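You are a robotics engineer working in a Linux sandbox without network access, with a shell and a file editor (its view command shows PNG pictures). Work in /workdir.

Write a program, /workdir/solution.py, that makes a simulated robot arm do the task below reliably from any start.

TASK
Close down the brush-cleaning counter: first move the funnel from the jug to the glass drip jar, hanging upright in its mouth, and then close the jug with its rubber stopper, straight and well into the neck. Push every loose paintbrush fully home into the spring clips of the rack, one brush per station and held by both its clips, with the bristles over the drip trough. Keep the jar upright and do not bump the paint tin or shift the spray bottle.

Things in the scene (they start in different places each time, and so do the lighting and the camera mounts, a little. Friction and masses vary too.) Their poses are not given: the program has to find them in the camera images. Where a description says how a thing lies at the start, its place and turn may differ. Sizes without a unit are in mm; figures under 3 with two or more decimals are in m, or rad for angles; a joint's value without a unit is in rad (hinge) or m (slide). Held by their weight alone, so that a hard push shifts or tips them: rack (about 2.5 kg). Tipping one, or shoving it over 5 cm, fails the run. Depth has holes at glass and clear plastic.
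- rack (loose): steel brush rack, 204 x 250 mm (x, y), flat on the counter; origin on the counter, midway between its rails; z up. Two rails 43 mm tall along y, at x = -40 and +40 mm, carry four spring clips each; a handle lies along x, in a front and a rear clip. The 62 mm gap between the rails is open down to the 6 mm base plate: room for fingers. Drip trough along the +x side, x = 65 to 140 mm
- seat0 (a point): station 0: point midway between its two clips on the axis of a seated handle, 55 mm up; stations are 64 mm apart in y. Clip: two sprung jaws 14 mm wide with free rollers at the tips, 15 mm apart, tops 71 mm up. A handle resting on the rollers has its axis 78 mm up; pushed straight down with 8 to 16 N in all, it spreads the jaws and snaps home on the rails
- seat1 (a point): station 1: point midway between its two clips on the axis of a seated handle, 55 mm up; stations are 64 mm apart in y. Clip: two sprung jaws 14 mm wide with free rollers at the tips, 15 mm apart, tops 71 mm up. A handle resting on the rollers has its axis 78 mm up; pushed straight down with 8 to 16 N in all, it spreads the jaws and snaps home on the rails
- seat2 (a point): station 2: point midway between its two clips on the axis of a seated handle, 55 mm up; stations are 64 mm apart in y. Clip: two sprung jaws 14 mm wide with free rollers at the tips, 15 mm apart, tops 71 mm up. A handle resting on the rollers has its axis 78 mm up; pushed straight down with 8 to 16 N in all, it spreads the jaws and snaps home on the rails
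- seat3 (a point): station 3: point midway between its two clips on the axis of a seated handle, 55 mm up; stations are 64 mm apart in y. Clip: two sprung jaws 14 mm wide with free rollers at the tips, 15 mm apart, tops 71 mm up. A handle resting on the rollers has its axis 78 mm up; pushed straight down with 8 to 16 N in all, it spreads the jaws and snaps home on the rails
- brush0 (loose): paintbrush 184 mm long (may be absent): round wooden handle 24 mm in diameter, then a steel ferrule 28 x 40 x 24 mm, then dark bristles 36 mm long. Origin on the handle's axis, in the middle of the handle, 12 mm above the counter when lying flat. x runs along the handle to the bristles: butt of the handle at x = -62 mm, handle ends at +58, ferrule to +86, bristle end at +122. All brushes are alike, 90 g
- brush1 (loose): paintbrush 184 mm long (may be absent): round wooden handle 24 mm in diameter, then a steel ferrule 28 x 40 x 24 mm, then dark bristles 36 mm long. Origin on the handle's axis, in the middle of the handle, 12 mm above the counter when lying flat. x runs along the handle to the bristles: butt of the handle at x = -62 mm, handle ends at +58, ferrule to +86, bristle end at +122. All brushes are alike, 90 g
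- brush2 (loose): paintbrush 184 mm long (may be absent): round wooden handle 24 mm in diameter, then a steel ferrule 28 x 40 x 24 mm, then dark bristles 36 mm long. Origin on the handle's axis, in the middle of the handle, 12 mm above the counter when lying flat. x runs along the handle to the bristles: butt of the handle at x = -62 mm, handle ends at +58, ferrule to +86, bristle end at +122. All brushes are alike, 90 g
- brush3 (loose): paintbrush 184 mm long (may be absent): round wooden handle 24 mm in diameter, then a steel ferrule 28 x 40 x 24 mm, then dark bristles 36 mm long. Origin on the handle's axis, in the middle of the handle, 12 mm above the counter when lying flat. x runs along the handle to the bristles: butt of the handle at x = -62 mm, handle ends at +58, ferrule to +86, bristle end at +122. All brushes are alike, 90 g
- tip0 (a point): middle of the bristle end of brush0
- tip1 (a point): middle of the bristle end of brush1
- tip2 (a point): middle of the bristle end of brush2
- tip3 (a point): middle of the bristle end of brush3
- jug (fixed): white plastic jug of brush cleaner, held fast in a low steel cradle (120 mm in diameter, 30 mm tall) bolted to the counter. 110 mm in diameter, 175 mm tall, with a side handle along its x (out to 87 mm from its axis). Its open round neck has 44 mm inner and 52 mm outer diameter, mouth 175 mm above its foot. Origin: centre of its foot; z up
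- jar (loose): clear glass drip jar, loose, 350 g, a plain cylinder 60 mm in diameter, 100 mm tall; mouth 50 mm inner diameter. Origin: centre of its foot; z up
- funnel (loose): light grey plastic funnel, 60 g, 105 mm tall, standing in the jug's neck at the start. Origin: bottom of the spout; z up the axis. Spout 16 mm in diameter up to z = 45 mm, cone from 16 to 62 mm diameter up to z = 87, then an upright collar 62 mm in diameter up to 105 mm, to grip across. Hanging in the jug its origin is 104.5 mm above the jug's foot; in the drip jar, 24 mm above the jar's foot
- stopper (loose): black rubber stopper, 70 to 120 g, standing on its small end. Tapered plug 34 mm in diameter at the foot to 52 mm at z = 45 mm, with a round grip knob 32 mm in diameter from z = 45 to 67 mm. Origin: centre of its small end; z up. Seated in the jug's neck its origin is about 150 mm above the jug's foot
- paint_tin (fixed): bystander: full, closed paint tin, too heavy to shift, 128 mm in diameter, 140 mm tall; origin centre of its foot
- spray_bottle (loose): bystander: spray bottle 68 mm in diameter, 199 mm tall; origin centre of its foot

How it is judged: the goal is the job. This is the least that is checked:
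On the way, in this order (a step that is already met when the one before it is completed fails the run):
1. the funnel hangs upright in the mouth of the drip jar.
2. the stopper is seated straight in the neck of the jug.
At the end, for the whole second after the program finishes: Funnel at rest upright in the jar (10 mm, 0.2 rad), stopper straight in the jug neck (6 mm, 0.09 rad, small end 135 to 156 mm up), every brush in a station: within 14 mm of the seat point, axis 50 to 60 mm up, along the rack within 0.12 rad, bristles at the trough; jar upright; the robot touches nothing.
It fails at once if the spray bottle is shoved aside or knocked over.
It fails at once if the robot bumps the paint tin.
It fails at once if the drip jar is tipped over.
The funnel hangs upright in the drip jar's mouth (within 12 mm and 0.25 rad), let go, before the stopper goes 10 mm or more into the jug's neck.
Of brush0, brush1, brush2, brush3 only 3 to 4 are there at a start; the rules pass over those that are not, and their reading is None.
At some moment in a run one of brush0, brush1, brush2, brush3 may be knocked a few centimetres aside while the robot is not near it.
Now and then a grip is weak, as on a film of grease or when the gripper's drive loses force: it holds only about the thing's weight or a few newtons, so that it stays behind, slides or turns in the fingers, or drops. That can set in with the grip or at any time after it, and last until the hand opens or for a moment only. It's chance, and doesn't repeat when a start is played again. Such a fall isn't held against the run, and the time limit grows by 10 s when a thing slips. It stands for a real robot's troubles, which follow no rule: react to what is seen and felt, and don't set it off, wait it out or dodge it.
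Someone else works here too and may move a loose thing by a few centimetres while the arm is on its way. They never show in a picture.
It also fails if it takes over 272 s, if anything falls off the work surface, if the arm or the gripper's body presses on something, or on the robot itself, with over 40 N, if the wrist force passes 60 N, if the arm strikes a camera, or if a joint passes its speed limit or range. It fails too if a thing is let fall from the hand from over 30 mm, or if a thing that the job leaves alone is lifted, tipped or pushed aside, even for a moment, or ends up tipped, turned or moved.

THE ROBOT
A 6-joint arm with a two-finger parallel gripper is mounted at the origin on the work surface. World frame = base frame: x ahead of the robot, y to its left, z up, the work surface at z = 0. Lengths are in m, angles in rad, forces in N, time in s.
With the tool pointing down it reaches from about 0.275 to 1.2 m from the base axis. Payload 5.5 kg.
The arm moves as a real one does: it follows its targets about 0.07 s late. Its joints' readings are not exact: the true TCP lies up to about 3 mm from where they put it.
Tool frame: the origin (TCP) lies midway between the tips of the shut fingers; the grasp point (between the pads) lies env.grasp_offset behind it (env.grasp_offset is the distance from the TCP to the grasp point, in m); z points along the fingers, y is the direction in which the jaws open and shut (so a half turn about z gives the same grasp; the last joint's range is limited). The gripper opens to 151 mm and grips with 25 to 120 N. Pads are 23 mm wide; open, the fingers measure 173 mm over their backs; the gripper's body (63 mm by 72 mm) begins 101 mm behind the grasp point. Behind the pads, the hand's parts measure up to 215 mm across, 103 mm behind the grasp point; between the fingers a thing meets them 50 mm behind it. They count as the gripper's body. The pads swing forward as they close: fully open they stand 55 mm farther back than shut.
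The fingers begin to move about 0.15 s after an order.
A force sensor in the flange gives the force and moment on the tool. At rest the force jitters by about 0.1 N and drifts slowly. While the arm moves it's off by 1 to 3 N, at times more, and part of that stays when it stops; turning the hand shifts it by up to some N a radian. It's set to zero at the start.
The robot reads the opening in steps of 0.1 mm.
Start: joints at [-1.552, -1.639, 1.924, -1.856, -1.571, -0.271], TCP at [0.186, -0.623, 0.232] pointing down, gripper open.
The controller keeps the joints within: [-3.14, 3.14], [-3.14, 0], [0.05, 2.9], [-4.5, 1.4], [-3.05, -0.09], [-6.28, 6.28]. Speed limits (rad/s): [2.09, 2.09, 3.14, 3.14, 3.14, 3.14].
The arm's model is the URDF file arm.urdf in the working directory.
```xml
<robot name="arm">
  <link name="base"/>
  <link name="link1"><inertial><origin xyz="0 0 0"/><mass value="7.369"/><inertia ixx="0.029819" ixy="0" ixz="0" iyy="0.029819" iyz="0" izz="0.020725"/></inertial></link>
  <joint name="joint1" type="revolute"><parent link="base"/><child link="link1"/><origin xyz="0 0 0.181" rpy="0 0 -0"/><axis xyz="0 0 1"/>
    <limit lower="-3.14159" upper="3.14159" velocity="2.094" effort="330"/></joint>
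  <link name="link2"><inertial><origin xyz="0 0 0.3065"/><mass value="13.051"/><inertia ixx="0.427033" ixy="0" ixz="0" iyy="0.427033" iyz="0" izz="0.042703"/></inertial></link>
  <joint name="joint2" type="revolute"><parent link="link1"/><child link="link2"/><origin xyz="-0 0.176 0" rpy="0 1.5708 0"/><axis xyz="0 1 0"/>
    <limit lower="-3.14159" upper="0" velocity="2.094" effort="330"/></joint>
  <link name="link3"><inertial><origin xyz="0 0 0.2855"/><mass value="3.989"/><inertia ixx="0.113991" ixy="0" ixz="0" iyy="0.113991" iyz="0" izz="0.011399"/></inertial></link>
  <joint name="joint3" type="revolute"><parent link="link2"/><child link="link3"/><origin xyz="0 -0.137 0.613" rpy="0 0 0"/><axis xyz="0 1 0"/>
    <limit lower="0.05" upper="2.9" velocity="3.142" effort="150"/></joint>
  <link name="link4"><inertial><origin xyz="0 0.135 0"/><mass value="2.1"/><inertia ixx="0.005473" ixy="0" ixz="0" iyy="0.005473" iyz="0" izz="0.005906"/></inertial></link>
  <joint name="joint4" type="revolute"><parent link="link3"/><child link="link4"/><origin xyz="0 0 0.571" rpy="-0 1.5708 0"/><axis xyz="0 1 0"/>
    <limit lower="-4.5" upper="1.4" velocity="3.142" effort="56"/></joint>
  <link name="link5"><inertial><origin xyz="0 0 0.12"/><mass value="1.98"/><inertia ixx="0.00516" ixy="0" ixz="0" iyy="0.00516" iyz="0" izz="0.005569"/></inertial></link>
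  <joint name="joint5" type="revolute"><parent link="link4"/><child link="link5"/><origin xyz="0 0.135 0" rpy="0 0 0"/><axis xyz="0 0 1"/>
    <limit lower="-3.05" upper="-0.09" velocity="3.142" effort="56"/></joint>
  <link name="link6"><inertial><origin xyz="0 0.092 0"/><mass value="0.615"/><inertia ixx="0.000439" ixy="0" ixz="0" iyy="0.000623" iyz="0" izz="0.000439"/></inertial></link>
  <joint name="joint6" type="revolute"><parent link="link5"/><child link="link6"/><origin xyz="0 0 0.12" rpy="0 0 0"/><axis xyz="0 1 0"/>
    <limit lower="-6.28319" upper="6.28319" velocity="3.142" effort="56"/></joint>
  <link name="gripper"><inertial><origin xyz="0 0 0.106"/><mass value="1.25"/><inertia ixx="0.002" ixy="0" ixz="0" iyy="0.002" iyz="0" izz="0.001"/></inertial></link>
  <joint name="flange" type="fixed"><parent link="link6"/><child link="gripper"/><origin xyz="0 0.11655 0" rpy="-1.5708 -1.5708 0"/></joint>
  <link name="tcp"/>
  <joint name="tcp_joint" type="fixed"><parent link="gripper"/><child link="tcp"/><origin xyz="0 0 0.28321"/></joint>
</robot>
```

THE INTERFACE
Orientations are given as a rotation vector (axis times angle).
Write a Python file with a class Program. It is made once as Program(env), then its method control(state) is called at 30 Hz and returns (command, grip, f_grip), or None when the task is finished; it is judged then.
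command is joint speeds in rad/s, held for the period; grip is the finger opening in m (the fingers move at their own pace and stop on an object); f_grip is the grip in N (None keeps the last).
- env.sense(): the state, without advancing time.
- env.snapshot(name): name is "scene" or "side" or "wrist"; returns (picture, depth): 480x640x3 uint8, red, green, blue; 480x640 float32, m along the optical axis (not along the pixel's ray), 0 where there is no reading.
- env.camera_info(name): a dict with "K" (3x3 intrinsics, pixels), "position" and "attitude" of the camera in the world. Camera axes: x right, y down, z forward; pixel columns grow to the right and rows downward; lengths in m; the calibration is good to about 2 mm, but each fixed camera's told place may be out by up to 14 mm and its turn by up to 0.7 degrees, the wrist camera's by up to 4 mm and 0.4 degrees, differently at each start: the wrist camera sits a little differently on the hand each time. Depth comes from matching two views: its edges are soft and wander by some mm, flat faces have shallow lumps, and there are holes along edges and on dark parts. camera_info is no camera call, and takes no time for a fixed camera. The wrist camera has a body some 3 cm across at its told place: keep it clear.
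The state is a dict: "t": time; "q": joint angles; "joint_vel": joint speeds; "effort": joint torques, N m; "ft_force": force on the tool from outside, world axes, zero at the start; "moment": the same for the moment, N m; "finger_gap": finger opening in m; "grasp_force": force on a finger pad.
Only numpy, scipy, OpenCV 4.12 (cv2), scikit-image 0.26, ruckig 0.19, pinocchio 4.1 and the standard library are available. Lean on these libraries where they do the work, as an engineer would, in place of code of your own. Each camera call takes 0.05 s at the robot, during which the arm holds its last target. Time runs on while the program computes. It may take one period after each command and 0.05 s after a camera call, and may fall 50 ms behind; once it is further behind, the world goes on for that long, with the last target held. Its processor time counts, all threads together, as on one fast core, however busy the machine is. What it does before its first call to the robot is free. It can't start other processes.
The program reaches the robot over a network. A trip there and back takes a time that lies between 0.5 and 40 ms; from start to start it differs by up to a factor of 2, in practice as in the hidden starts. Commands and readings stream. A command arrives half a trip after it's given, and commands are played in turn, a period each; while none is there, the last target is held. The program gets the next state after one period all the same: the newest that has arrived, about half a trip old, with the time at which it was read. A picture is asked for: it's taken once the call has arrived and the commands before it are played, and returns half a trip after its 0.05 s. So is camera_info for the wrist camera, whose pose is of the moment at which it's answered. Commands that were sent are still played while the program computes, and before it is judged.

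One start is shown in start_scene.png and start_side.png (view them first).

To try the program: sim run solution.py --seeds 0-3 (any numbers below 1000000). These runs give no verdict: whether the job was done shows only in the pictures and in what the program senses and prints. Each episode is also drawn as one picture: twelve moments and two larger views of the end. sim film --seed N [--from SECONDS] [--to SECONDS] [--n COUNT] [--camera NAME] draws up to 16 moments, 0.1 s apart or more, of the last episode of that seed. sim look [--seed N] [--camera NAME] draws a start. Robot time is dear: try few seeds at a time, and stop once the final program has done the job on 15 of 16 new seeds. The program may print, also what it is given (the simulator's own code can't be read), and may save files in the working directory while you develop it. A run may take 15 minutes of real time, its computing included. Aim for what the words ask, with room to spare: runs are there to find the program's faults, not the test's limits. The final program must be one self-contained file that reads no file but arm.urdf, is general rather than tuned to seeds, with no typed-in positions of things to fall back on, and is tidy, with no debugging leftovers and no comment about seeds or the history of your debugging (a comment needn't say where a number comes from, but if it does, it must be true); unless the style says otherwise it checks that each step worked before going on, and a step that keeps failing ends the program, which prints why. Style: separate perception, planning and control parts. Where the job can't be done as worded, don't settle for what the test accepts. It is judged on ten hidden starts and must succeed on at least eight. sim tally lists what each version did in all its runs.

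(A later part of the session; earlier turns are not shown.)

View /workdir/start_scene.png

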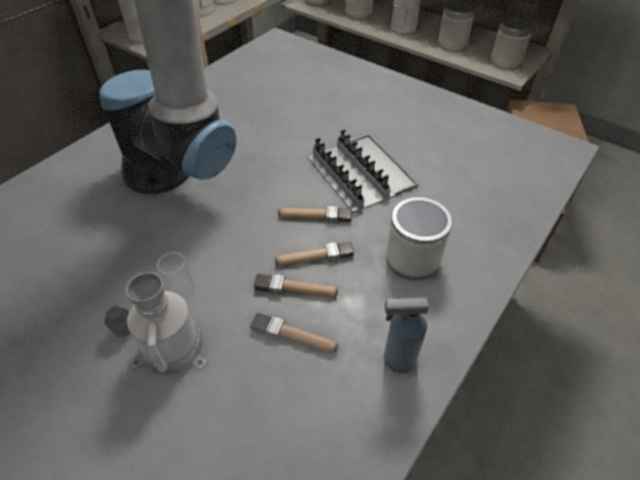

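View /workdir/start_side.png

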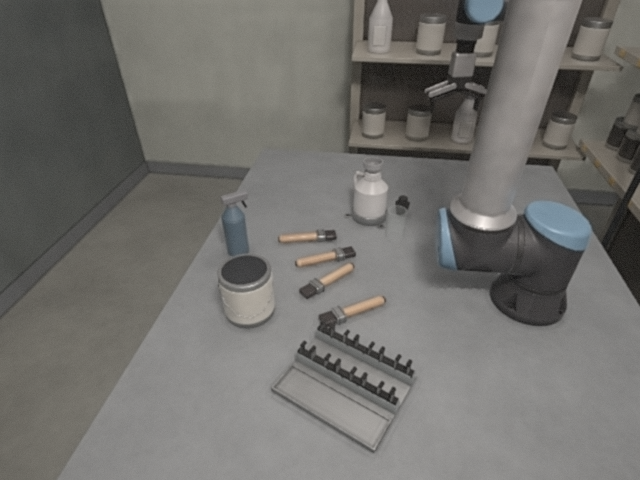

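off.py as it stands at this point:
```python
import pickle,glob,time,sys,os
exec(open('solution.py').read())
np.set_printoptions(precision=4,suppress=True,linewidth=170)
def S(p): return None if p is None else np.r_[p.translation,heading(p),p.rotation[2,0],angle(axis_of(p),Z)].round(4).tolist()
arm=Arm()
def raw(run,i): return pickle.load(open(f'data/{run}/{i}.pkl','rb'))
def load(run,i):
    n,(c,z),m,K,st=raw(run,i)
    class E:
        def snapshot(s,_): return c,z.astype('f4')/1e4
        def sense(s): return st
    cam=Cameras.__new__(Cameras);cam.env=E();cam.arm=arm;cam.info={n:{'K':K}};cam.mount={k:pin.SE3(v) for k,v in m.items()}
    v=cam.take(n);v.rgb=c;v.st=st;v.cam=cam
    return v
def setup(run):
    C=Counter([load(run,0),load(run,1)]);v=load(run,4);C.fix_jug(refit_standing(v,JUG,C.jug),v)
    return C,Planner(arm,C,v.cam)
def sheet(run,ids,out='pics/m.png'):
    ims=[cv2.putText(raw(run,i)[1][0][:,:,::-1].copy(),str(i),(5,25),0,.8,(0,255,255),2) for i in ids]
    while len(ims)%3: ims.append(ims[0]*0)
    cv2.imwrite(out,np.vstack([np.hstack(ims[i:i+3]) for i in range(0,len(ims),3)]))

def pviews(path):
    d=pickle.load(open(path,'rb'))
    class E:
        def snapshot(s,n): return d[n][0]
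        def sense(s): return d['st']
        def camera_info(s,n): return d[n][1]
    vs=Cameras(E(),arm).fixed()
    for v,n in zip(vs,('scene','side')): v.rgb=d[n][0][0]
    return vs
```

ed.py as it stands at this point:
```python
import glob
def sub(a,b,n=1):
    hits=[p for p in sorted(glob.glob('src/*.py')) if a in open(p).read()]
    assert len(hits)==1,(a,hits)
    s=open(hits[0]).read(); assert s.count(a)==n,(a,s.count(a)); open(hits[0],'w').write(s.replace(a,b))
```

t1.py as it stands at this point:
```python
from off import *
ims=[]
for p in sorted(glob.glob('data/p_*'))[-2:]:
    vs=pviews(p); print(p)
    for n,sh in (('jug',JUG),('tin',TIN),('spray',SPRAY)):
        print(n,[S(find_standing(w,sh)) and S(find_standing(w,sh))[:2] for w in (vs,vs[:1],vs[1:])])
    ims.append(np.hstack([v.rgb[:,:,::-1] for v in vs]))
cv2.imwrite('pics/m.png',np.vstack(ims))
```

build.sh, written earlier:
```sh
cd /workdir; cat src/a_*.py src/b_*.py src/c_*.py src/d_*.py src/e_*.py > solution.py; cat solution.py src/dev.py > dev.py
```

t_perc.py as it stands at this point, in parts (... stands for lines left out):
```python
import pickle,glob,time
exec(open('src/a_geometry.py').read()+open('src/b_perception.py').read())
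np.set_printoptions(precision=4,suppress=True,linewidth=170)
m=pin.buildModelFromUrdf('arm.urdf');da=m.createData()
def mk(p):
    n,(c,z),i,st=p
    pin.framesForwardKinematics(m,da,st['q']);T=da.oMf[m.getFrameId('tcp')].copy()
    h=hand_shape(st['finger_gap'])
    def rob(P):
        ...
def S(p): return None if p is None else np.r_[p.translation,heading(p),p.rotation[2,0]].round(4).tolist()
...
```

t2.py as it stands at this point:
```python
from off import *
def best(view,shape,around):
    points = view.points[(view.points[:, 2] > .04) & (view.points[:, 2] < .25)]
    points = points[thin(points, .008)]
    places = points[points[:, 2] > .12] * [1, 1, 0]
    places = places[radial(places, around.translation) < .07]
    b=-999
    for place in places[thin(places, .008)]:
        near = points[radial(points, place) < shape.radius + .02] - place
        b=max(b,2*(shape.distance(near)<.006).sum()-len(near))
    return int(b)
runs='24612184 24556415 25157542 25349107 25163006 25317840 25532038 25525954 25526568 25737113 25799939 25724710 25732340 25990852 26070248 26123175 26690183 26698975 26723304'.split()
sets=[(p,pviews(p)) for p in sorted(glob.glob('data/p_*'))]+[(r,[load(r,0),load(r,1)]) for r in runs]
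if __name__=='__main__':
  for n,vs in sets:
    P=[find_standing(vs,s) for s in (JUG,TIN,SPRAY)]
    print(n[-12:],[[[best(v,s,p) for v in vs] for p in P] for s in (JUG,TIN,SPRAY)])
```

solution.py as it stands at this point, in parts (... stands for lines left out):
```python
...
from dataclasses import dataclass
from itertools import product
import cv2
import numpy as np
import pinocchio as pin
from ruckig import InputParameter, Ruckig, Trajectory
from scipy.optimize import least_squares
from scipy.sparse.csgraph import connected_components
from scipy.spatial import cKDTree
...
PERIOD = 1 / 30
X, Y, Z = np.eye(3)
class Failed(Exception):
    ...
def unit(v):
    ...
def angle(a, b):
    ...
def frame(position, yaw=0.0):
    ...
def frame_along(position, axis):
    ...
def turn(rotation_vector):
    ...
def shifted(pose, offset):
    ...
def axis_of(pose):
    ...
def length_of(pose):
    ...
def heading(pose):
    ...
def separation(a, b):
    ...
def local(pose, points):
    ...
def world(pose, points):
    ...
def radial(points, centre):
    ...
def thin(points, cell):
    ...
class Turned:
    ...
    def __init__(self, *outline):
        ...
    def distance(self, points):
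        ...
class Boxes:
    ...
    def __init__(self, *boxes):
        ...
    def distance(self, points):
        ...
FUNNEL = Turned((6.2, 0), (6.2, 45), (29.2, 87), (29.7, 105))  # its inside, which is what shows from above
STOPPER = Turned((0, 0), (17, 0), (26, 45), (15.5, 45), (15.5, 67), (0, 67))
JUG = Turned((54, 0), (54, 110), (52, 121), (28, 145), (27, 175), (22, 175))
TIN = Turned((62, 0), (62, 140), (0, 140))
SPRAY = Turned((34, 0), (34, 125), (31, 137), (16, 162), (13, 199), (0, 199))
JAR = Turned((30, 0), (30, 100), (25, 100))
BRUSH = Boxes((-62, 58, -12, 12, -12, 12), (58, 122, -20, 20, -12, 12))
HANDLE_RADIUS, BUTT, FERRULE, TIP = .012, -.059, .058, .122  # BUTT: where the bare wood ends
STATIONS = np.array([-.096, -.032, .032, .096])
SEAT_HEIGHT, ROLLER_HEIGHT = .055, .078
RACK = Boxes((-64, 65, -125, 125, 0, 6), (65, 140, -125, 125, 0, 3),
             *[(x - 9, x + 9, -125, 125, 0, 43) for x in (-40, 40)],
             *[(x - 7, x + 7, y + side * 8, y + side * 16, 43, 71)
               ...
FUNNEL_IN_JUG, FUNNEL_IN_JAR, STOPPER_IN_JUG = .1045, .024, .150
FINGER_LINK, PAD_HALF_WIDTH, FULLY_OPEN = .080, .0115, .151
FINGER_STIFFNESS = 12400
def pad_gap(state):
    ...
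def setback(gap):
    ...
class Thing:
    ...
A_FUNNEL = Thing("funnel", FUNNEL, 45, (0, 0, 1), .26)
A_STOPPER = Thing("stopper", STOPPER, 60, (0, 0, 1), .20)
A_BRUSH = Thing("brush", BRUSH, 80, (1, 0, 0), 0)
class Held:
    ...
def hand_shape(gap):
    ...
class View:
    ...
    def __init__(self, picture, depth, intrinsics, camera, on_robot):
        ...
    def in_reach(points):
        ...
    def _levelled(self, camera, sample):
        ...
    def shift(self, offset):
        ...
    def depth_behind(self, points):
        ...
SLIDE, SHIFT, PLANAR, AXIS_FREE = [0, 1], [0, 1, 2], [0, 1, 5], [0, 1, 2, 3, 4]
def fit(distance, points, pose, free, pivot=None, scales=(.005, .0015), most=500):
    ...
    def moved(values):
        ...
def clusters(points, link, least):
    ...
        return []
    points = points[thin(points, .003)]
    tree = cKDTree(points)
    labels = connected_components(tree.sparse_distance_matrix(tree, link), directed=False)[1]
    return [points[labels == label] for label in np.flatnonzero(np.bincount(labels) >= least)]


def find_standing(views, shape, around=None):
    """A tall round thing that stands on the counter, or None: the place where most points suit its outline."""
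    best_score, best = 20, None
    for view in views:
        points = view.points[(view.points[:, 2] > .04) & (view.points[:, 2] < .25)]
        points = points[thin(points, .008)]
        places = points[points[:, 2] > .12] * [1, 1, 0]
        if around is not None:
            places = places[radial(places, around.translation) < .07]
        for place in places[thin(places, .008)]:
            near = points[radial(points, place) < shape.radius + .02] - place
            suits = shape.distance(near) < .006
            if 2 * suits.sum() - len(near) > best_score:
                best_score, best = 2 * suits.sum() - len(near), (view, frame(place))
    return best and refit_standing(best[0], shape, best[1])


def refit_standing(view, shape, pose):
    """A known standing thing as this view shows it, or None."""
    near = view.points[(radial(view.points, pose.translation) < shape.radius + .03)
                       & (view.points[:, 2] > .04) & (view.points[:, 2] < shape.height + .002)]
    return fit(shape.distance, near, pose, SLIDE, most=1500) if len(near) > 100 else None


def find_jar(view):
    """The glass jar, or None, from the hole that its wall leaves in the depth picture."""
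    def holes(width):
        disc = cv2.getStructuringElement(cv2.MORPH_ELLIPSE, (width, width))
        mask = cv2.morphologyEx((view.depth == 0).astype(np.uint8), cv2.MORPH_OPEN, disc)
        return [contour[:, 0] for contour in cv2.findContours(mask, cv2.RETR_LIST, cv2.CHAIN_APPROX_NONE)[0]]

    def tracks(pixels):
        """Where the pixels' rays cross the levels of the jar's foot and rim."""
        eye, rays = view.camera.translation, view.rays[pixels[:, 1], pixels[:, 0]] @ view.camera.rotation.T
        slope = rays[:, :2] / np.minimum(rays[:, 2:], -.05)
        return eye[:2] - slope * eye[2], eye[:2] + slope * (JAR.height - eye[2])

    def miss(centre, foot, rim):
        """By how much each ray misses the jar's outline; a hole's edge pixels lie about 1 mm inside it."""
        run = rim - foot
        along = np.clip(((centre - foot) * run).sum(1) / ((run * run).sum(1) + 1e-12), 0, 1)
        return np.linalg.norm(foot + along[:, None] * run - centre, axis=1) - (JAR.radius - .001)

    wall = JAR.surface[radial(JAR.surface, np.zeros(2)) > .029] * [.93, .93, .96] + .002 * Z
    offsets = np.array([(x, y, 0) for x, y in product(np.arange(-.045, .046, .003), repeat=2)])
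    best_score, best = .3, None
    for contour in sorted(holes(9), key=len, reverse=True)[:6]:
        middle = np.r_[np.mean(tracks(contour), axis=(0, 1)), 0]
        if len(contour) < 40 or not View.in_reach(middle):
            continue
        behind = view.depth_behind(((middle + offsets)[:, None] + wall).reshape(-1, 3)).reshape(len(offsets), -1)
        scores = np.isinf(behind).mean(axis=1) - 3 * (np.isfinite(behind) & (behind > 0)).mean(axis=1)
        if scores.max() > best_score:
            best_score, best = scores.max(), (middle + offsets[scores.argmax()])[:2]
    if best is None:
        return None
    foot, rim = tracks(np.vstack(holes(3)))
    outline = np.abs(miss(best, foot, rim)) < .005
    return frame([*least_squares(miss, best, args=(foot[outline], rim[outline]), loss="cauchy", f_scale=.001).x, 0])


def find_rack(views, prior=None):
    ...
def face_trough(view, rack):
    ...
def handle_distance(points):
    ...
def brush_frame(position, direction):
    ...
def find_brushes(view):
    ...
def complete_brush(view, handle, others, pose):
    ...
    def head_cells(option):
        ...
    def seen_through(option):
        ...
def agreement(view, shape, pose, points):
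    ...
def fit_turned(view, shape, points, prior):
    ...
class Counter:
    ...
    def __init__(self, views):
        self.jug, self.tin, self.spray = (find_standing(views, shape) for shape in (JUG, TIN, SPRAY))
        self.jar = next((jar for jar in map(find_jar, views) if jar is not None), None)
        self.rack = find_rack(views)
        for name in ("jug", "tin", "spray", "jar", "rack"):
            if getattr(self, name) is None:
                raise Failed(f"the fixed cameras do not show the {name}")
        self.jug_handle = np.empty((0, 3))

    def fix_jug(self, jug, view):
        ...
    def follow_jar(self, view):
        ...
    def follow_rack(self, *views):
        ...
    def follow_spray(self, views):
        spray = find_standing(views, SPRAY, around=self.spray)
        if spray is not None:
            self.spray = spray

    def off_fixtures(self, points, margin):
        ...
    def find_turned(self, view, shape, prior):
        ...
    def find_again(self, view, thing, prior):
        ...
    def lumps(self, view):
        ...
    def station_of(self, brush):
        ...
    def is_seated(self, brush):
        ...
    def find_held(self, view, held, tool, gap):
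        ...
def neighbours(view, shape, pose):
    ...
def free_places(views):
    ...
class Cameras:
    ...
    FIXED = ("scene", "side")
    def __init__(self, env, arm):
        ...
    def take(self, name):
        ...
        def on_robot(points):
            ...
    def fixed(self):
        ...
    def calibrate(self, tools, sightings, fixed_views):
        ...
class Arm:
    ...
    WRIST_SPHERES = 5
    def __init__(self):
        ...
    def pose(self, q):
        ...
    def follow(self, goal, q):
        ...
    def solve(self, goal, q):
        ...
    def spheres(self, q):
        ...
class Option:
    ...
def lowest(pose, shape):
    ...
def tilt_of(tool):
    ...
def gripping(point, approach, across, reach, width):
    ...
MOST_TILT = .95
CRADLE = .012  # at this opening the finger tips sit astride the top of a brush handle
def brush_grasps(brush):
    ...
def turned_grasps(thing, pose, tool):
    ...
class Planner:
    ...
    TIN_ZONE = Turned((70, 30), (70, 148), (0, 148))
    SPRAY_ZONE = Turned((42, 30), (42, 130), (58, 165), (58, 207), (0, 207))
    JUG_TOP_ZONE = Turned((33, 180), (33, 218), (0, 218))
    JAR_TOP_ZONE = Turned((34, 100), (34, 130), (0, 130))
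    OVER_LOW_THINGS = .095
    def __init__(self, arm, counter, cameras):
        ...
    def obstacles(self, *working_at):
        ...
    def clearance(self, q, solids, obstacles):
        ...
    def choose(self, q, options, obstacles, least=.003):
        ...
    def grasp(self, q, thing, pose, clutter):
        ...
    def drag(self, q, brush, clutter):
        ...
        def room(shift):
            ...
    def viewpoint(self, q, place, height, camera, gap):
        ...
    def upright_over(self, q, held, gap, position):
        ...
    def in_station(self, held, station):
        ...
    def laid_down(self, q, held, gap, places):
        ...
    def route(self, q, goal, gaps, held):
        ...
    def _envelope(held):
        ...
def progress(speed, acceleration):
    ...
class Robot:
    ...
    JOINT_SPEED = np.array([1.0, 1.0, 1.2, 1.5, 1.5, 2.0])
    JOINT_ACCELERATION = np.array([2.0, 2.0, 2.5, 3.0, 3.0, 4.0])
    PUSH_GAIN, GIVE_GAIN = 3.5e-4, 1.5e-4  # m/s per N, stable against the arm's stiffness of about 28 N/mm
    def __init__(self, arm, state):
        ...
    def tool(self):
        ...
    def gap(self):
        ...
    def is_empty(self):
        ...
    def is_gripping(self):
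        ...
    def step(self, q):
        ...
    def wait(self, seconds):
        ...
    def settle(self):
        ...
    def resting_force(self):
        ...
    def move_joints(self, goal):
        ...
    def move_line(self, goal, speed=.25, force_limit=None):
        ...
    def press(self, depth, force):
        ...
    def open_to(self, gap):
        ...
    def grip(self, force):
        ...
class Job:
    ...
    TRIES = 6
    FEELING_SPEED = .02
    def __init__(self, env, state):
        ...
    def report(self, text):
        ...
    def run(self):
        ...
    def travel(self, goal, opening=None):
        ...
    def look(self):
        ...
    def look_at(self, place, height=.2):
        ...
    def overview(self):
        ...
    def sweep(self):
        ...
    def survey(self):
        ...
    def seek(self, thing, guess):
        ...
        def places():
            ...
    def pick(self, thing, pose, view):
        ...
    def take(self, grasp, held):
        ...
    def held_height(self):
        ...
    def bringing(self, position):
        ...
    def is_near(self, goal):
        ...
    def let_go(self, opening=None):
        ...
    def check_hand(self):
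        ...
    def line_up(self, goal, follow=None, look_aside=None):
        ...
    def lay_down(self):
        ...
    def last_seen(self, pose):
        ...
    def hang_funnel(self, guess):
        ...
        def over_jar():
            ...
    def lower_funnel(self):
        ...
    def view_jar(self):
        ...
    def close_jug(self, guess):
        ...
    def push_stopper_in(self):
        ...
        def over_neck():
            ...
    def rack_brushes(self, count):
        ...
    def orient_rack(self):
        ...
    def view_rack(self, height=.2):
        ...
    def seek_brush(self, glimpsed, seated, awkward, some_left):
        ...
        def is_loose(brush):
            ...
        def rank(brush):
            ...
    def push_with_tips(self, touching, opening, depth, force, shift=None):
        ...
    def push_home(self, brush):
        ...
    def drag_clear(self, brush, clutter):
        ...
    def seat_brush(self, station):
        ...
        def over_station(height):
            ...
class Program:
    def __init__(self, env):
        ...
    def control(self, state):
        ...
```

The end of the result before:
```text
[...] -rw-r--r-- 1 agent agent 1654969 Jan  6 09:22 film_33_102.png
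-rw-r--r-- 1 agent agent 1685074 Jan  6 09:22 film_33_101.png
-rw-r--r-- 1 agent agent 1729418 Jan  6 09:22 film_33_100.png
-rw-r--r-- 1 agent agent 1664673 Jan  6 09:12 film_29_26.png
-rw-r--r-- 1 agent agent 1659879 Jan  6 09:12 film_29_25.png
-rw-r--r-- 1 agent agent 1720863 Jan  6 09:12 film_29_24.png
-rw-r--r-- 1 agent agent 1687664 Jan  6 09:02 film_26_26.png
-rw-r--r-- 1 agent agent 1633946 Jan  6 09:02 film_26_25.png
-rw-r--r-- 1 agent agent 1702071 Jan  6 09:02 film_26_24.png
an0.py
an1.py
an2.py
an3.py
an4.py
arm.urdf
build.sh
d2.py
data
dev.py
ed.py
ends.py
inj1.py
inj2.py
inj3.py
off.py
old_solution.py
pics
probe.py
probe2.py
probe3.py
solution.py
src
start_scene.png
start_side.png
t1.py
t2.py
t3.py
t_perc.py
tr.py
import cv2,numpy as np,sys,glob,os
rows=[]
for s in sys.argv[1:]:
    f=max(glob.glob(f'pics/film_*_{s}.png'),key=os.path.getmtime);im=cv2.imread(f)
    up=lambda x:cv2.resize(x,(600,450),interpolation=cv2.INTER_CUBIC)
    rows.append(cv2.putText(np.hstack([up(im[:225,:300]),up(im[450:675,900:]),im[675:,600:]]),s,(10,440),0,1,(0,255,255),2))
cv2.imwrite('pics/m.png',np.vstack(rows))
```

```bash
cd /workdir && head -20 data/26698975/ev.txt; head -8 data/26070248/ev.txt; python3 -c "
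from off import *
ims=[]
for r in ('26070248','26698975'):
    v=load(r,0);w=load(r,1)
    d=cv2.applyColorMap((np.clip(v.depth-.5,0,1.2)*210).astype('u1'),cv2.COLORMAP_JET);d[v.depth==0]=0
    ims.append(np.hstack([v.rgb[:,:,::-1],d,w.rgb[:,:,::-1]]))
cv2.imwrite('pics/m.png',np.vstack(ims))"
```

View /workdir/pics/m.png

```text
   0.0 #1 find_jar [0.5184, -0.1619, 0.0, 0.0, 0.0, 0.0]
   0.0 #1 find_rack [0.5439, 0.3589, 0.0, 1.1408, 0.0, 0.0]
   0.0 #1 find_brushes [[0.4319, -0.1004, 0.011, 0.8531, 0.0092, 0.0092], [0.5821, 0.1194, 0.0099, -3.0014, 0.0201, 0.0201], [0.5962, -0.0104, 0.0129, -0.7783, -0.0302, 0.0302], [0.4005, 0.1778, 0.0101, 1.4858, 0.0465, 0.0465]]
   0.0 #1 find_brushes [[0.3901, 0.1852, 0.0098, 1.504, 0.0113, 0.0113], [0.5779, 0.1295, 0.0129, -3.0122, 0.0056, 0.0056], [0.5856, 0.0059, 0.0113, -0.8404, 0.0586, 0.0586]]
   6.3 #3 calibrate ([0.7355, 0.1309, 0.0, 0.0, 0.0, 0.0], array([ 0.0897, -0.0125, -0.2236]))
   6.3 #3 find_jar [0.5184, -0.1619, 0.0, 0.0, 0.0, 0.0]
   6.3 #3 find_rack [0.5489, 0.3476, 0.0, 1.1485, 0.0, 0.0]
   9.0 #5 find_rack [0.5463, 0.3481, 0.0, 1.1503, 0.0, 0.0]
   9.0 #5 find_brushes [[0.4, 0.1753, 0.0118, 1.4847, -0.0014, 0.0014], [0.5829, 0.1184, 0.0117, -2.9835, 0.0082, 0.0082]]
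   9.0 #5 ** brushes seated in stations []
   9.0 #7 find_brushes [[0.5826, 0.12, 0.0095, -2.9559, 0.0219, 0.0219], [0.4338, -0.1004, 0.0093, 0.831, -0.0047, 0.0047], [0.5986, -0.0111, 0.0117, -0.7634, 0.0126, 0.0126], [0.4027, 0.178, 0.0094, 1.5198, 0.0025, 0.0025]]
   9.0 #7 find_brushes [[0.4009, 0.1667, 0.01, 1.5057, -0.019, 0.019], [0.5865, 0.1139, 0.0147, -2.9997, -0.0146, 0.0146], [0.4275, -0.1093, 0.0126, 0.8298, -0.0025, 0.0025], [0.59, -0.0098, 0.0134, -0.7307, 0.0273, 0.0273]]
  11.5 #8 find_brushes [[0.3997, 0.1757, 0.0118, 1.485, 0.0053, 0.0053], [0.5816, 0.118, 0.0122, -2.9679, 0.0104, 0.0104], [0.5999, -0.0142, 0.012, -0.7494, 0.0241, 0.0241]]
  11.5 #8 grasp None
  11.5 #8 ** there is no room to grip the brush
  11.5 #8 ** dragging the brush into the open
  17.4 #8 press True [-0.0396  0.     -4.1685] z 0.02275421350467499 dt 2.0
  22.6 #9 find_rack [0.5443, 0.3475, 0.0, 1.15, 0.0, 0.0]
  22.6 #9 find_brushes [[0.5802, 0.1182, 0.0115, -2.9644, 0.0229, 0.0229]]
  22.6 #9 ** brushes seated in stations []
   0.0 #1 find_jar [0.5184, -0.1619, 0.0, 0.0, 0.0, 0.0]
   0.0 #1 find_rack [0.5437, 0.3584, 0.0, 1.1389, 0.0, 0.0]
   0.0 #1 find_brushes [[0.5821, 0.1194, 0.0099, -3.0038, 0.0208, 0.0208], [0.4321, -0.1006, 0.011, 0.8493, 0.0086, 0.0086], [0.5962, -0.0104, 0.0128, -0.7762, -0.028, 0.028], [0.4004, 0.1779, 0.01, 1.4823, 0.0506, 0.0506]]
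   0.0 #1 find_brushes [[0.3907, 0.1833, 0.0101, 1.4499, 0.0152, 0.0152], [0.5805, 0.1297, 0.0129, -2.9986, -0.0486, 0.0486], [0.5863, 0.0034, 0.0112, -0.7953, 0.0306, 0.0307], [0.4182, -0.0928, 0.0106, 0.8713, -0.0166, 0.0166]]
   5.6 #3 calibrate ([0.5722, -0.2789, 0.0, 0.0, 0.0, 0.0], array([ 0.0963, -0.0127, -0.2236]))
   5.6 #3 find_jar [0.5184, -0.1619, 0.0, 0.0, 0.0, 0.0]
   5.6 #3 find_rack [0.5475, 0.356, 0.0, 1.138, 0.0, 0.0]
   8.6 #5 find_rack [0.544, 0.3542, 0.0, 1.147, 0.0, 0.0]
```

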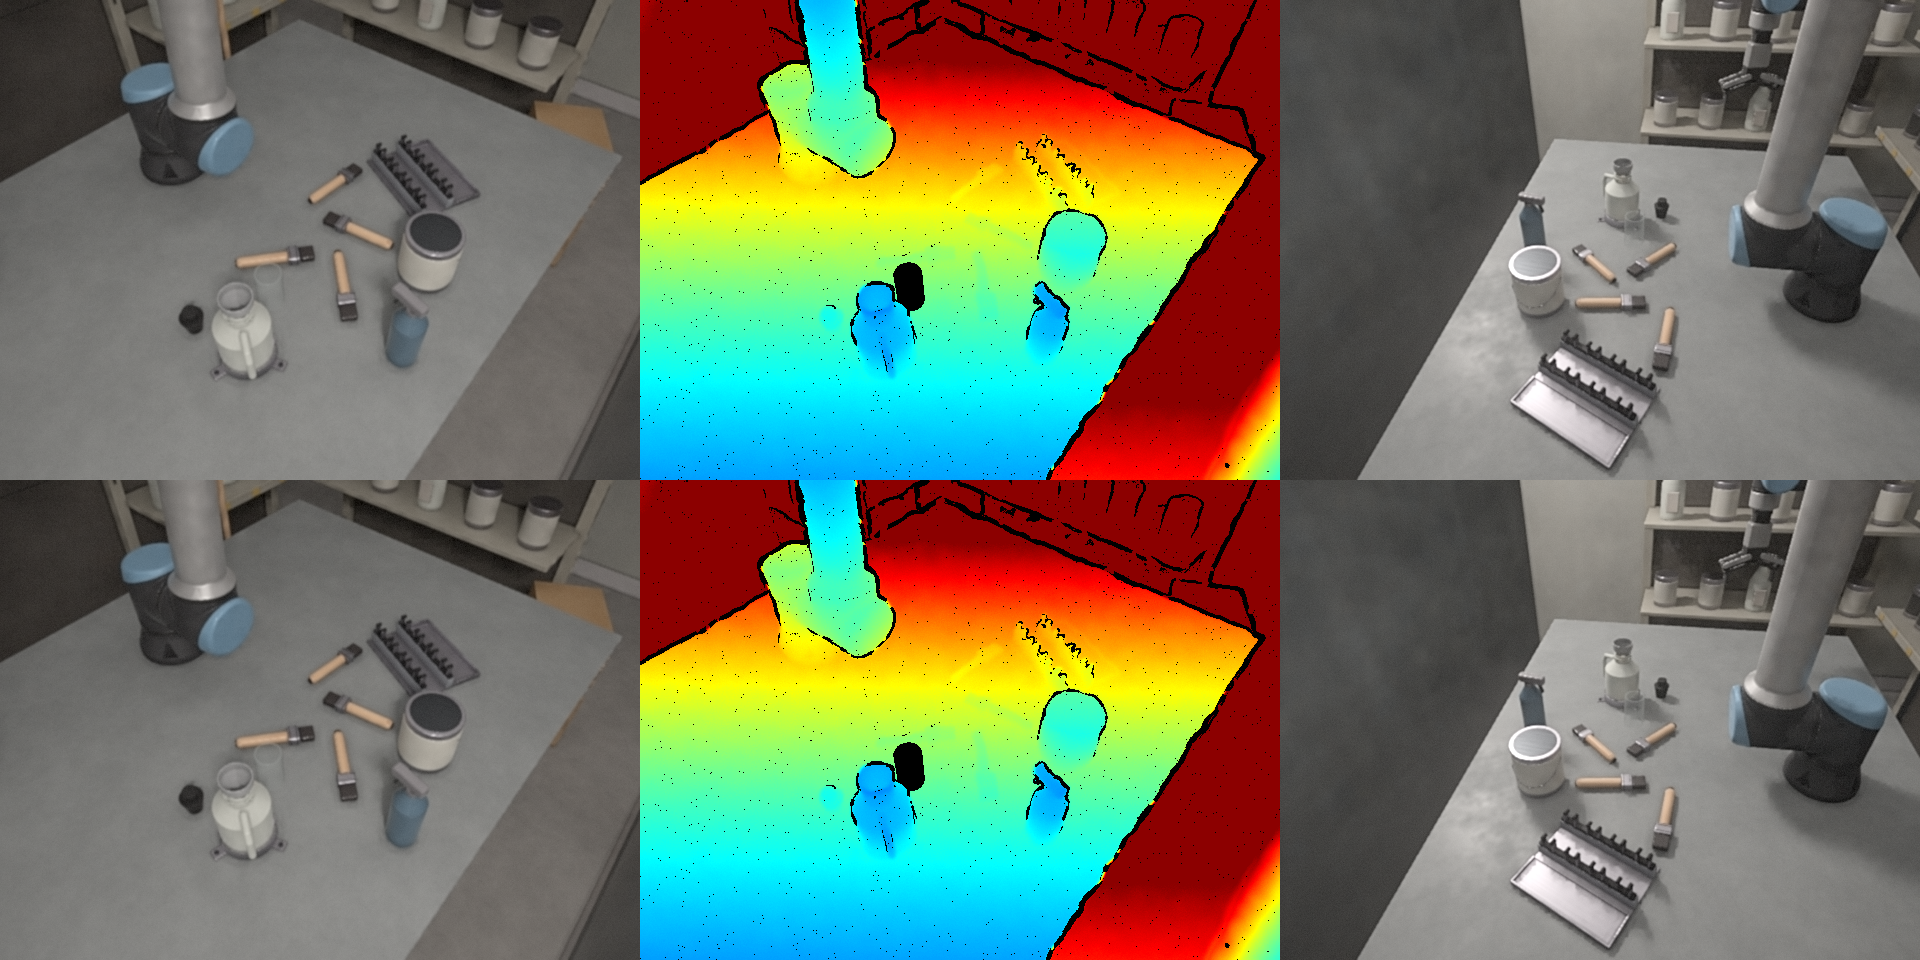

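```bash
cd /workdir && cp solution.py v13_solution.py && cat > e.py <<'E'
from ed import sub
s=open('src/b_perception.py').read()
a=s.index('def find_standing'); b=s.index('def find_jar')
s=s[:a]+'''def find_standing(views, shape, around=None, taken=()):
    """A tall round thing that stands on the counter, or None: the place where most points suit its outline.

    `taken` lists the poses of things already identified, whose points are left out.
    """
    nudges = np.array([(x, y, 0) for x, y in product((-.012, 0, .012), repeat=2)])
    best_score, best = 40, None
    for view in views:
        points = view.points[(view.points[:, 2] > .04) & (view.points[:, 2] < shape.height + .002)]
        if around is not None:
            points = points[radial(points, around.translation) < shape.radius + .07]
        for other in taken:
            points = points[radial(points, other.translation) > .095]
        points = points[thin(points, .008)]
        places = (points[points[:, 2] > .12, None] * [1, 1, 0] + nudges).reshape(-1, 3)
        for place in places[thin(places, .008)]:
            near = points[radial(points, place) < shape.radius + .02] - place
            suits = shape.distance(near) < .006
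            score = suits.sum() - (~suits).sum() / 2
            if score > best_score:
                best_score, best = score, (view, frame(place))
    return best and refit_standing(best[0], shape, best[1])


def refit_standing(view, shape, pose):
    """A known standing thing as this view shows it, or None if what stands there has another outline."""
    near = view.points[(radial(view.points, pose.translation) < shape.radius + .03)
                       & (view.points[:, 2] > .04) & (view.points[:, 2] < shape.height + .002)]
    if len(near) < 100:
        return None
    pose = fit(shape.distance, near, pose, SLIDE, most=1500)
    return pose if np.mean(shape.distance(local(pose, near[::5])) < .005) > .4 else None


'''+s[b:]
open('src/b_perception.py','w').write(s)
sub('''        self.jug, self.tin, self.spray = (find_standing(views, shape) for shape in (JUG, TIN, SPRAY))
        self.jar = next((jar for jar in map(find_jar, views) if jar is not None), None)
        self.rack = find_rack(views)
        for name in ("jug", "tin", "spray", "jar", "rack"):
            if getattr(self, name) is None:
                raise Failed(f"the fixed cameras do not show the {name}")
''','''        def required(pose, name):
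            if pose is None:
                raise Failed(f"the fixed cameras do not show the {name}")
            return pose

        # The tin goes first: its flat top is unmistakable, whereas its wall could pass for the jug's.
        self.tin = required(find_standing(views, TIN), "paint tin")
        self.jug = required(find_standing(views, JUG, taken=[self.tin]), "jug")
        self.spray = required(find_standing(views, SPRAY, taken=[self.tin, self.jug]), "spray bottle")
        self.jar = required(next((jar for jar in map(find_jar, views) if jar is not None), None), "jar")
        self.rack = required(find_rack(views), "rack")
''')
sub("find_standing(views, SPRAY, around=self.spray)","find_standing(views, SPRAY, self.spray, [self.tin, self.jug])")
E
python3 e.py; sh build.sh; cat > t2.py <<'E'
from off import *
def best(view,shape,around):
    nudges = np.array([(x, y, 0) for x, y in product((-.012, 0, .012), repeat=2)])
    points = view.points[(view.points[:, 2] > .04) & (view.points[:, 2] < shape.height+.002)]
    points = points[radial(points, around.translation) < .11]
    points = points[thin(points, .008)]
    places = (points[points[:, 2] > .12, None] * [1, 1, 0] + nudges).reshape(-1, 3)
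    b=-999
    for place in places[thin(places, .008)]:
        near = points[radial(points, place) < shape.radius + .02] - place
        s=shape.distance(near)<.006
        b=max(b,s.sum()-(~s).sum()/2)
    return int(b)
def share(view,shape,pose):
    near = view.points[(radial(view.points, pose.translation) < shape.radius + .03)& (view.points[:, 2] > .04) & (view.points[:, 2] < shape.height + .002)]
    if len(near)<100: return 0
    pose = fit(shape.distance, near, pose, SLIDE, most=1500)
    return round(float(np.mean(shape.distance(local(pose, near[::5])) < .005)),2)
runs='24612184 24556415 25157542 25349107 25163006 25317840 25532038 25525954 25526568 25737113 25799939 25724710 25732340 25990852 26070248 26123175 26690183 26698975 26723304'.split()
sets=[(p,pviews(p)) for p in sorted(glob.glob('data/p_*'))]+[(r,[load(r,0),load(r,1)]) for r in runs]
if __name__=='__main__':
  for n,vs in sets:
    t=time.process_time();C=Counter(vs);t=time.process_time()-t;t1=time.process_time();C.follow_spray(vs);t1=time.process_time()-t1
    P=C.jug,C.tin,C.spray
    print(n[-12:],'%.2f %.2f'%(t,t1),[p.translation[:2].round(3).tolist() for p in P])
    print('   ',[[[best(v,s,p) for v in vs] for p in P] for s in (JUG,TIN,SPRAY)])
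    print('    share',[[share(v,s,p) for v in vs] for s,p in zip((JUG,TIN,SPRAY),P)], [share(load(n,i),JUG,C.tin if n=='26698975' else C.jug) for i in (2,3)] if n in runs else '', [find_standing([v],JUG,C.jug) is not None for v in vs])
E
python3 t2.py
```

```text
21919858.pkl 0.86 0.03 [[0.63, -0.278], [0.744, 0.07], [0.78, -0.081]]
    [[[399, 262], [110, 193], [85, 69]], [[107, 151], [409, 496], [139, 59]], [[49, 151], [105, 110], [246, 92]]]
    share [[0.86, 0.91], [0.99, 0.97], [0.86, 0.74]]  [True, True]
21920455.pkl 0.78 0.03 [[0.527, -0.431], [0.757, -0.002], [0.822, -0.124]]
    [[[396, 152], [83, 159], [113, 56]], [[85, 119], [415, 489], [211, 59]], [[46, 105], [88, 102], [222, 88]]]
    share [[0.82, 0.88], [0.98, 0.98], [0.85, 0.8]]  [True, True]
35138957.pkl 0.82 0.03 [[0.548, -0.279], [0.768, 0.137], [0.753, -0.08]]
    [[[330, 274], [164, 210], [134, 114]], [[111, 113], [560, 521], [113, 125]], [[79, 170], [105, 121], [229, 278]]]
    share [[0.84, 0.91], [0.98, 0.98], [0.87, 0.89]]  [True, True]
35147315.pkl 0.92 0.04 [[0.445, -0.349], [0.75, 0.147], [0.799, -0.092]]
    [[[385, 233], [196, 204], [129, 91]], [[119, 95], [573, 554], [110, 112]], [[71, 124], [142, 113], [252, 178]]]
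    share [[0.88, 0.85], [0.98, 0.98], [0.89, 0.82]]  [True, True]
24612184 0.85 0.03 [[0.53, -0.421], [0.775, 0.034], [0.822, -0.138]]
    [[[422, 201], [156, 182], [104, 37]], [[129, 106], [532, 526], [55, 51]], [[56, 107], [110, 86], [200, 139]]]
    share [[0.84, 0.8], [0.99, 0.98], [0.86, 0.78]] [0.7, 0.78] [True, True]
24556415 1.27 0.04 [[0.554, -0.433], [0.729, 0.172], [0.788, -0.1]]
    [[[474, 329], [164, 233], [80, 98]], [[71, 83], [504, 552], [87, 101]], [[85, 150], [132, 111], [226, 206]]]
    share [[0.85, 0.84], [0.99, 0.99], [0.87, 0.78]] [0.7, 0.79] [True, True]
25157542 0.95 0.03 [[0.634, -0.303], [0.807, 0.02], [0.804, -0.12]]
    [[[399, 164], [125, 155], [144, 60]], [[90, 53], [497, 514], [142, 63]], [[74, 104], [129, 120], [265, 107]]]
    share [[0.83, 0.89], [0.98, 0.97], [0.86, 0.72]] [0.7, 0.78] [True, True]
25349107 0.90 0.03 [[0.53, -0.448], [0.71, 0.079], [0.805, -0.159]]
    [[[416, 195], [229, 137], [62, 112]], [[77, 78], [427, 514], [90, 152]], [[44, 109], [118, 109], [250, 198]]]
    share [[0.83, 0.87], [0.99, 0.99], [0.85, 0.83]] [0.7, 0.78] [True, True]
25163006 0.92 0.03 [[0.599, -0.262], [0.807, 0.083], [0.76, -0.123]]
    [[[406, 372], [159, 184], [107, 115]], [[73, 98], [533, 522], [79, 86]], [[58, 94], [110, 117], [204, 154]]]
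    share [[0.85, 0.91], [0.99, 0.99], [0.87, 0.86]] [0.7, 0.79] [True, True]
25317840 0.99 0.03 [[0.504, -0.454], [0.715, 0.099], [0.8, -0.146]]
    [[[425, 298], [123, 225], [100, 99]], [[77, 76], [539, 457], [65, 112]], [[48, 157], [105, 101], [209, 184]]]
    share [[0.85, 0.89], [0.99, 0.98], [0.81, 0.88]] [0.69, 0.79] [True, True]
25532038 0.96 0.03 [[0.51, -0.359], [0.704, 0.125], [0.741, -0.138]]
    [[[405, 260], [163, 205], [80, 73]], [[62, 122], [547, 556], [94, 99]], [[54, 129], [109, 103], [179, 172]]]
    share [[0.83, 0.9], [0.99, 0.99], [0.87, 0.89]] [0.7, 0.76] [True, True]
25525954 0.80 0.03 [[0.574, -0.388], [0.675, -0.061], [0.808, -0.072]]
    [[[416, 309], [125, 159], [125, 101]], [[134, 191], [477, 511], [121, 104]], [[70, 108], [113, 105], [235, 187]]]
    share [[0.85, 0.88], [0.99, 0.97], [0.87, 0.8]] [0.71, 0.77] [True, True]
25526568 0.93 0.03 [[0.538, -0.246], [0.733, -0.019], [0.803, -0.095]]
    [[[412, 160], [50, 234], [89, 36]], [[68, 120], [384, 526], [212, 121]], [[48, 130], [78, 110], [261, 65]]]
    share [[0.83, 0.9], [0.96, 0.95], [0.75, 0.57]] [0.69, 0.78] [True, True]
25737113 1.00 0.03 [[0.574, -0.388], [0.674, -0.061], [0.808, -0.072]]
    [[[416, 310], [125, 203], [125, 94]], [[134, 104], [477, 497], [121, 125]], [[70, 136], [113, 126], [235, 150]]]
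    share [[0.85, 0.83], [0.99, 0.98], [0.87, 0.78]] [0.71, 0.78] [True, True]
25799939 0.86 0.03 [[0.538, -0.246], [0.735, -0.019], [0.803, -0.095]]
    [[[412, 353], [50, 157], [89, 38]], [[68, 165], [384, 515], [212, 125]], [[48, 122], [78, 106], [261, 88]]]
    share [[0.83, 0.95], [0.96, 0.95], [0.75, 0.59]] [0.71, 0.77] [True, True]
25724710 0.95 0.03 [[0.504, -0.272], [0.71, -0.029], [0.766, -0.138]]
    [[[424, 369], [86, 218], [104, 45]], [[79, 186], [362, 514], [155, 84]], [[62, 128], [80, 123], [240, 95]]]
    share [[0.86, 0.91], [0.97, 0.97], [0.85, 0.67]] [0.72, 0.77] [True, True]
25732340 0.97 0.04 [[0.51, -0.359], [0.704, 0.125], [0.741, -0.138]]
    [[[405, 260], [163, 205], [80, 73]], [[62, 122], [547, 556], [94, 99]], [[54, 129], [109, 103], [179, 172]]]
    share [[0.83, 0.9], [0.99, 0.99], [0.87, 0.89]] [0.7, 0.76] [True, True]
25990852 0.84 0.04 [[0.541, -0.443], [0.776, 0.035], [0.794, -0.112]]
    [[[422, 311], [145, 220], [114, 57]], [[144, 158], [479, 495], [125, 61]], [[66, 113], [121, 111], [253, 131]]]
    share [[0.85, 0.82], [0.98, 0.99], [0.88, 0.77]] [0.69, 0.79] [True, True]
26070248 0.83 0.03 [[0.571, -0.285], [0.74, 0.121], [0.812, -0.085]]
    [[[406, 196], [139, 176], [106, 95]], [[84, 153], [580, 510], [118, 112]], [[59, 99], [102, 109], [260, 205]]]
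    share [[0.85, 0.84], [0.99, 0.99], [0.87, 0.86]] [0.69, 0.79] [True, True]
26123175 0.90 0.03 [[0.593, -0.348], [0.74, 0.186], [0.798, -0.092]]
    [[[414, 207], [190, 184], [120, 68]], [[128, 66], [508, 519], [123, 93]], [[85, 131], [109, 109], [243, 248]]]
    share [[0.83, 0.97], [0.99, 0.99], [0.89, 0.9]] [0.72, 0.78] [True, True]
26690183 0.85 0.03 [[0.541, -0.443], [0.776, 0.035], [0.794, -0.112]]
    [[[422, 311], [145, 220], [114, 57]], [[144, 158], [479, 495], [125, 61]], [[66, 113], [121, 111], [253, 131]]]
    share [[0.85, 0.82], [0.98, 0.99], [0.88, 0.77]] [0.69, 0.79] [True, True]
26698975 0.76 0.03 [[0.571, -0.285], [0.74, 0.121], [0.812, -0.085]]
    [[[406, 299], [139, 209], [106, 98]], [[84, 84], [580, 443], [118, 137]], [[59, 143], [102, 115], [260, 138]]]
    share [[0.85, 0.87], [0.99, 0.99], [0.87, 0.85]] [0.26, 0.25] [True, True]
26723304 0.95 0.03 [[0.593, -0.348], [0.74, 0.186], [0.798, -0.092]]
    [[[414, 207], [190, 184], [120, 68]], [[128, 66], [508, 519], [123, 93]], [[85, 131], [109, 109], [243, 248]]]
    share [[0.83, 0.97], [0.99, 0.99], [0.89, 0.9]] [0.72, 0.77] [True, True]
```

```bash
cd /workdir && cat > e.py <<'E'
s=open('src/b_perception.py').read()
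a=s.index('def find_standing'); b=s.index('def find_jar')
s=s[:a]+'''def standing_points(view, shape, taken):
    """The points that could belong to a tall thing: not those of the things already identified at the `taken` poses."""
    points = view.points[(view.points[:, 2] > .04) & (view.points[:, 2] < shape.height + .002)]
    for other in taken:
        points = points[radial(points, other.translation) > .085]
    return points


def find_standing(views, shape, around=None, taken=()):
    """A tall round thing that stands on the counter, or None: the place where most points suit its outline."""
    nudges = np.array([(x, y, 0) for x, y in product((-.012, 0, .012), repeat=2)])
    best_score, best = 40, None
    for view in views:
        points = standing_points(view, shape, taken)
        if around is not None:
            points = points[radial(points, around.translation) < shape.radius + .07]
        points = points[thin(points, .008)]
        places = (points[points[:, 2] > .12, None] * [1, 1, 0] + nudges).reshape(-1, 3)
        for place in places[thin(places, .008)]:
            near = points[radial(points, place) < shape.radius + .02] - place
            suits = shape.distance(near) < .006
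            score = suits.sum() - (~suits).sum() / 2
            if score > best_score:
                best_score, best = score, (view, frame(place))
    return best and refit_standing(best[0], shape, best[1], taken)


def refit_standing(view, shape, pose, taken=()):
    """A known standing thing as this view shows it, or None if what stands there has another outline."""
    points = standing_points(view, shape, taken)
    near = points[radial(points, pose.translation) < shape.radius + .03]
    if len(near) < 100:
        return None
    pose = fit(shape.distance, near, pose, SLIDE, most=1500)
    return pose if np.mean(shape.distance(local(pose, near[::5])) < .005) > .45 else None


'''+s[b:]
open('src/b_perception.py','w').write(s)
E
python3 e.py; sh build.sh; awk 'length>120' solution.py; cat > t1.py <<'E'
from t2 import *
for n,vs in sets:
    C=Counter(vs);s0=C.spray;C.follow_spray(vs)
    print(n[-12:],[p.translation[:2].round(3).tolist() for p in (C.jug,C.tin,C.spray)],round(separation(s0,C.spray),4),[[find_standing([v],s,None,t) is not None for v in vs] for s,t in ((TIN,()),(JUG,[C.tin]),(SPRAY,[C.tin,C.jug]))])
# spray tracking through all later fixed views
for r in runs:
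    vs=dict(sets)[r];C=Counter(vs);d=[];miss=0
    for i in range(5,200):
        if not os.path.exists(f'data/{r}/{i+1}.pkl'): break
        if raw(r,i)[0]=='scene':
            p=find_standing([load(r,i),load(r,i+1)],SPRAY,C.spray,[C.tin,C.jug])
            if p is None: miss+=1
            else: d.append(separation(p,C.spray))
    print(r,len(d),miss,np.round(max(d,default=0),3))
E
python3 t1.py
```

View /workdir/pics/film_45_112.png

```text
21919858.pkl [[0.63, -0.278], [0.744, 0.07], [0.78, -0.081]] 0.0 [[True, True], [True, True], [True, True]]
21920455.pkl [[0.527, -0.431], [0.757, -0.002], [0.822, -0.124]] 0.0 [[True, True], [True, True], [True, True]]
35138957.pkl [[0.548, -0.279], [0.768, 0.137], [0.753, -0.08]] 0.0 [[True, True], [True, True], [True, True]]
35147315.pkl [[0.445, -0.349], [0.75, 0.147], [0.799, -0.092]] 0.0 [[True, True], [True, True], [True, True]]
24612184 [[0.53, -0.421], [0.775, 0.034], [0.822, -0.138]] 0.0 [[True, True], [True, True], [True, True]]
24556415 [[0.554, -0.433], [0.729, 0.172], [0.788, -0.1]] 0.0 [[True, True], [True, True], [True, True]]
25157542 [[0.634, -0.303], [0.807, 0.02], [0.804, -0.12]] 0.0 [[True, True], [True, True], [True, True]]
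25349107 [[0.53, -0.448], [0.71, 0.079], [0.805, -0.159]] 0.0 [[True, True], [True, True], [True, True]]
25163006 [[0.599, -0.262], [0.807, 0.083], [0.76, -0.123]] 0.0 [[True, True], [True, True], [True, True]]
25317840 [[0.504, -0.454], [0.715, 0.099], [0.8, -0.146]] 0.0 [[True, True], [True, True], [True, True]]
25532038 [[0.51, -0.359], [0.704, 0.125], [0.741, -0.138]] 0.0 [[True, True], [True, True], [True, True]]
25525954 [[0.574, -0.388], [0.675, -0.061], [0.808, -0.072]] 0.0 [[True, True], [True, True], [True, True]]
25526568 [[0.538, -0.246], [0.733, -0.019], [0.803, -0.095]] 0.0 [[True, True], [True, True], [True, True]]
25737113 [[0.574, -0.388], [0.674, -0.061], [0.808, -0.072]] 0.0 [[True, True], [True, True], [True, True]]
25799939 [[0.538, -0.246], [0.735, -0.019], [0.803, -0.095]] 0.0 [[True, True], [True, True], [True, True]]
25724710 [[0.504, -0.272], [0.71, -0.029], [0.766, -0.138]] 0.0 [[True, True], [True, True], [True, True]]
25732340 [[0.51, -0.359], [0.704, 0.125], [0.741, -0.138]] 0.0 [[True, True], [True, True], [True, True]]
25990852 [[0.541, -0.443], [0.776, 0.035], [0.794, -0.112]] 0.0 [[True, True], [True, True], [True, True]]
26070248 [[0.571, -0.285], [0.74, 0.121], [0.812, -0.085]] 0.0 [[True, True], [True, True], [True, True]]
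26123175 [[0.593, -0.348], [0.74, 0.186], [0.798, -0.092]] 0.0 [[True, True], [True, True], [True, True]]
26690183 [[0.541, -0.443], [0.776, 0.035], [0.794, -0.112]] 0.0 [[True, True], [True, True], [True, True]]
26698975 [[0.571, -0.285], [0.74, 0.121], [0.812, -0.085]] 0.0 [[True, True], [True, True], [True, True]]
26723304 [[0.593, -0.348], [0.74, 0.186], [0.798, -0.092]] 0.0 [[True, True], [True, True], [True, True]]
24612184 4 0 0.003
24556415 6 0 0.004
25157542 5 0 0.004
25349107 9 0 0.011
25163006 4 0 0.002
25317840 7 0 0.01
25532038 0 0 0
25525954 0 0 0
25526568 0 0 0
25737113 2 0 0.011
25799939 1 0 0.007
25724710 0 0 0
25732340 1 0 0.006
25990852 4 0 0.006
26070248 4 0 0.002
26123175 4 0 0.01
26690183 8 0 0.007
26698975 6 0 0.002
26723304 8 0 0.01
```

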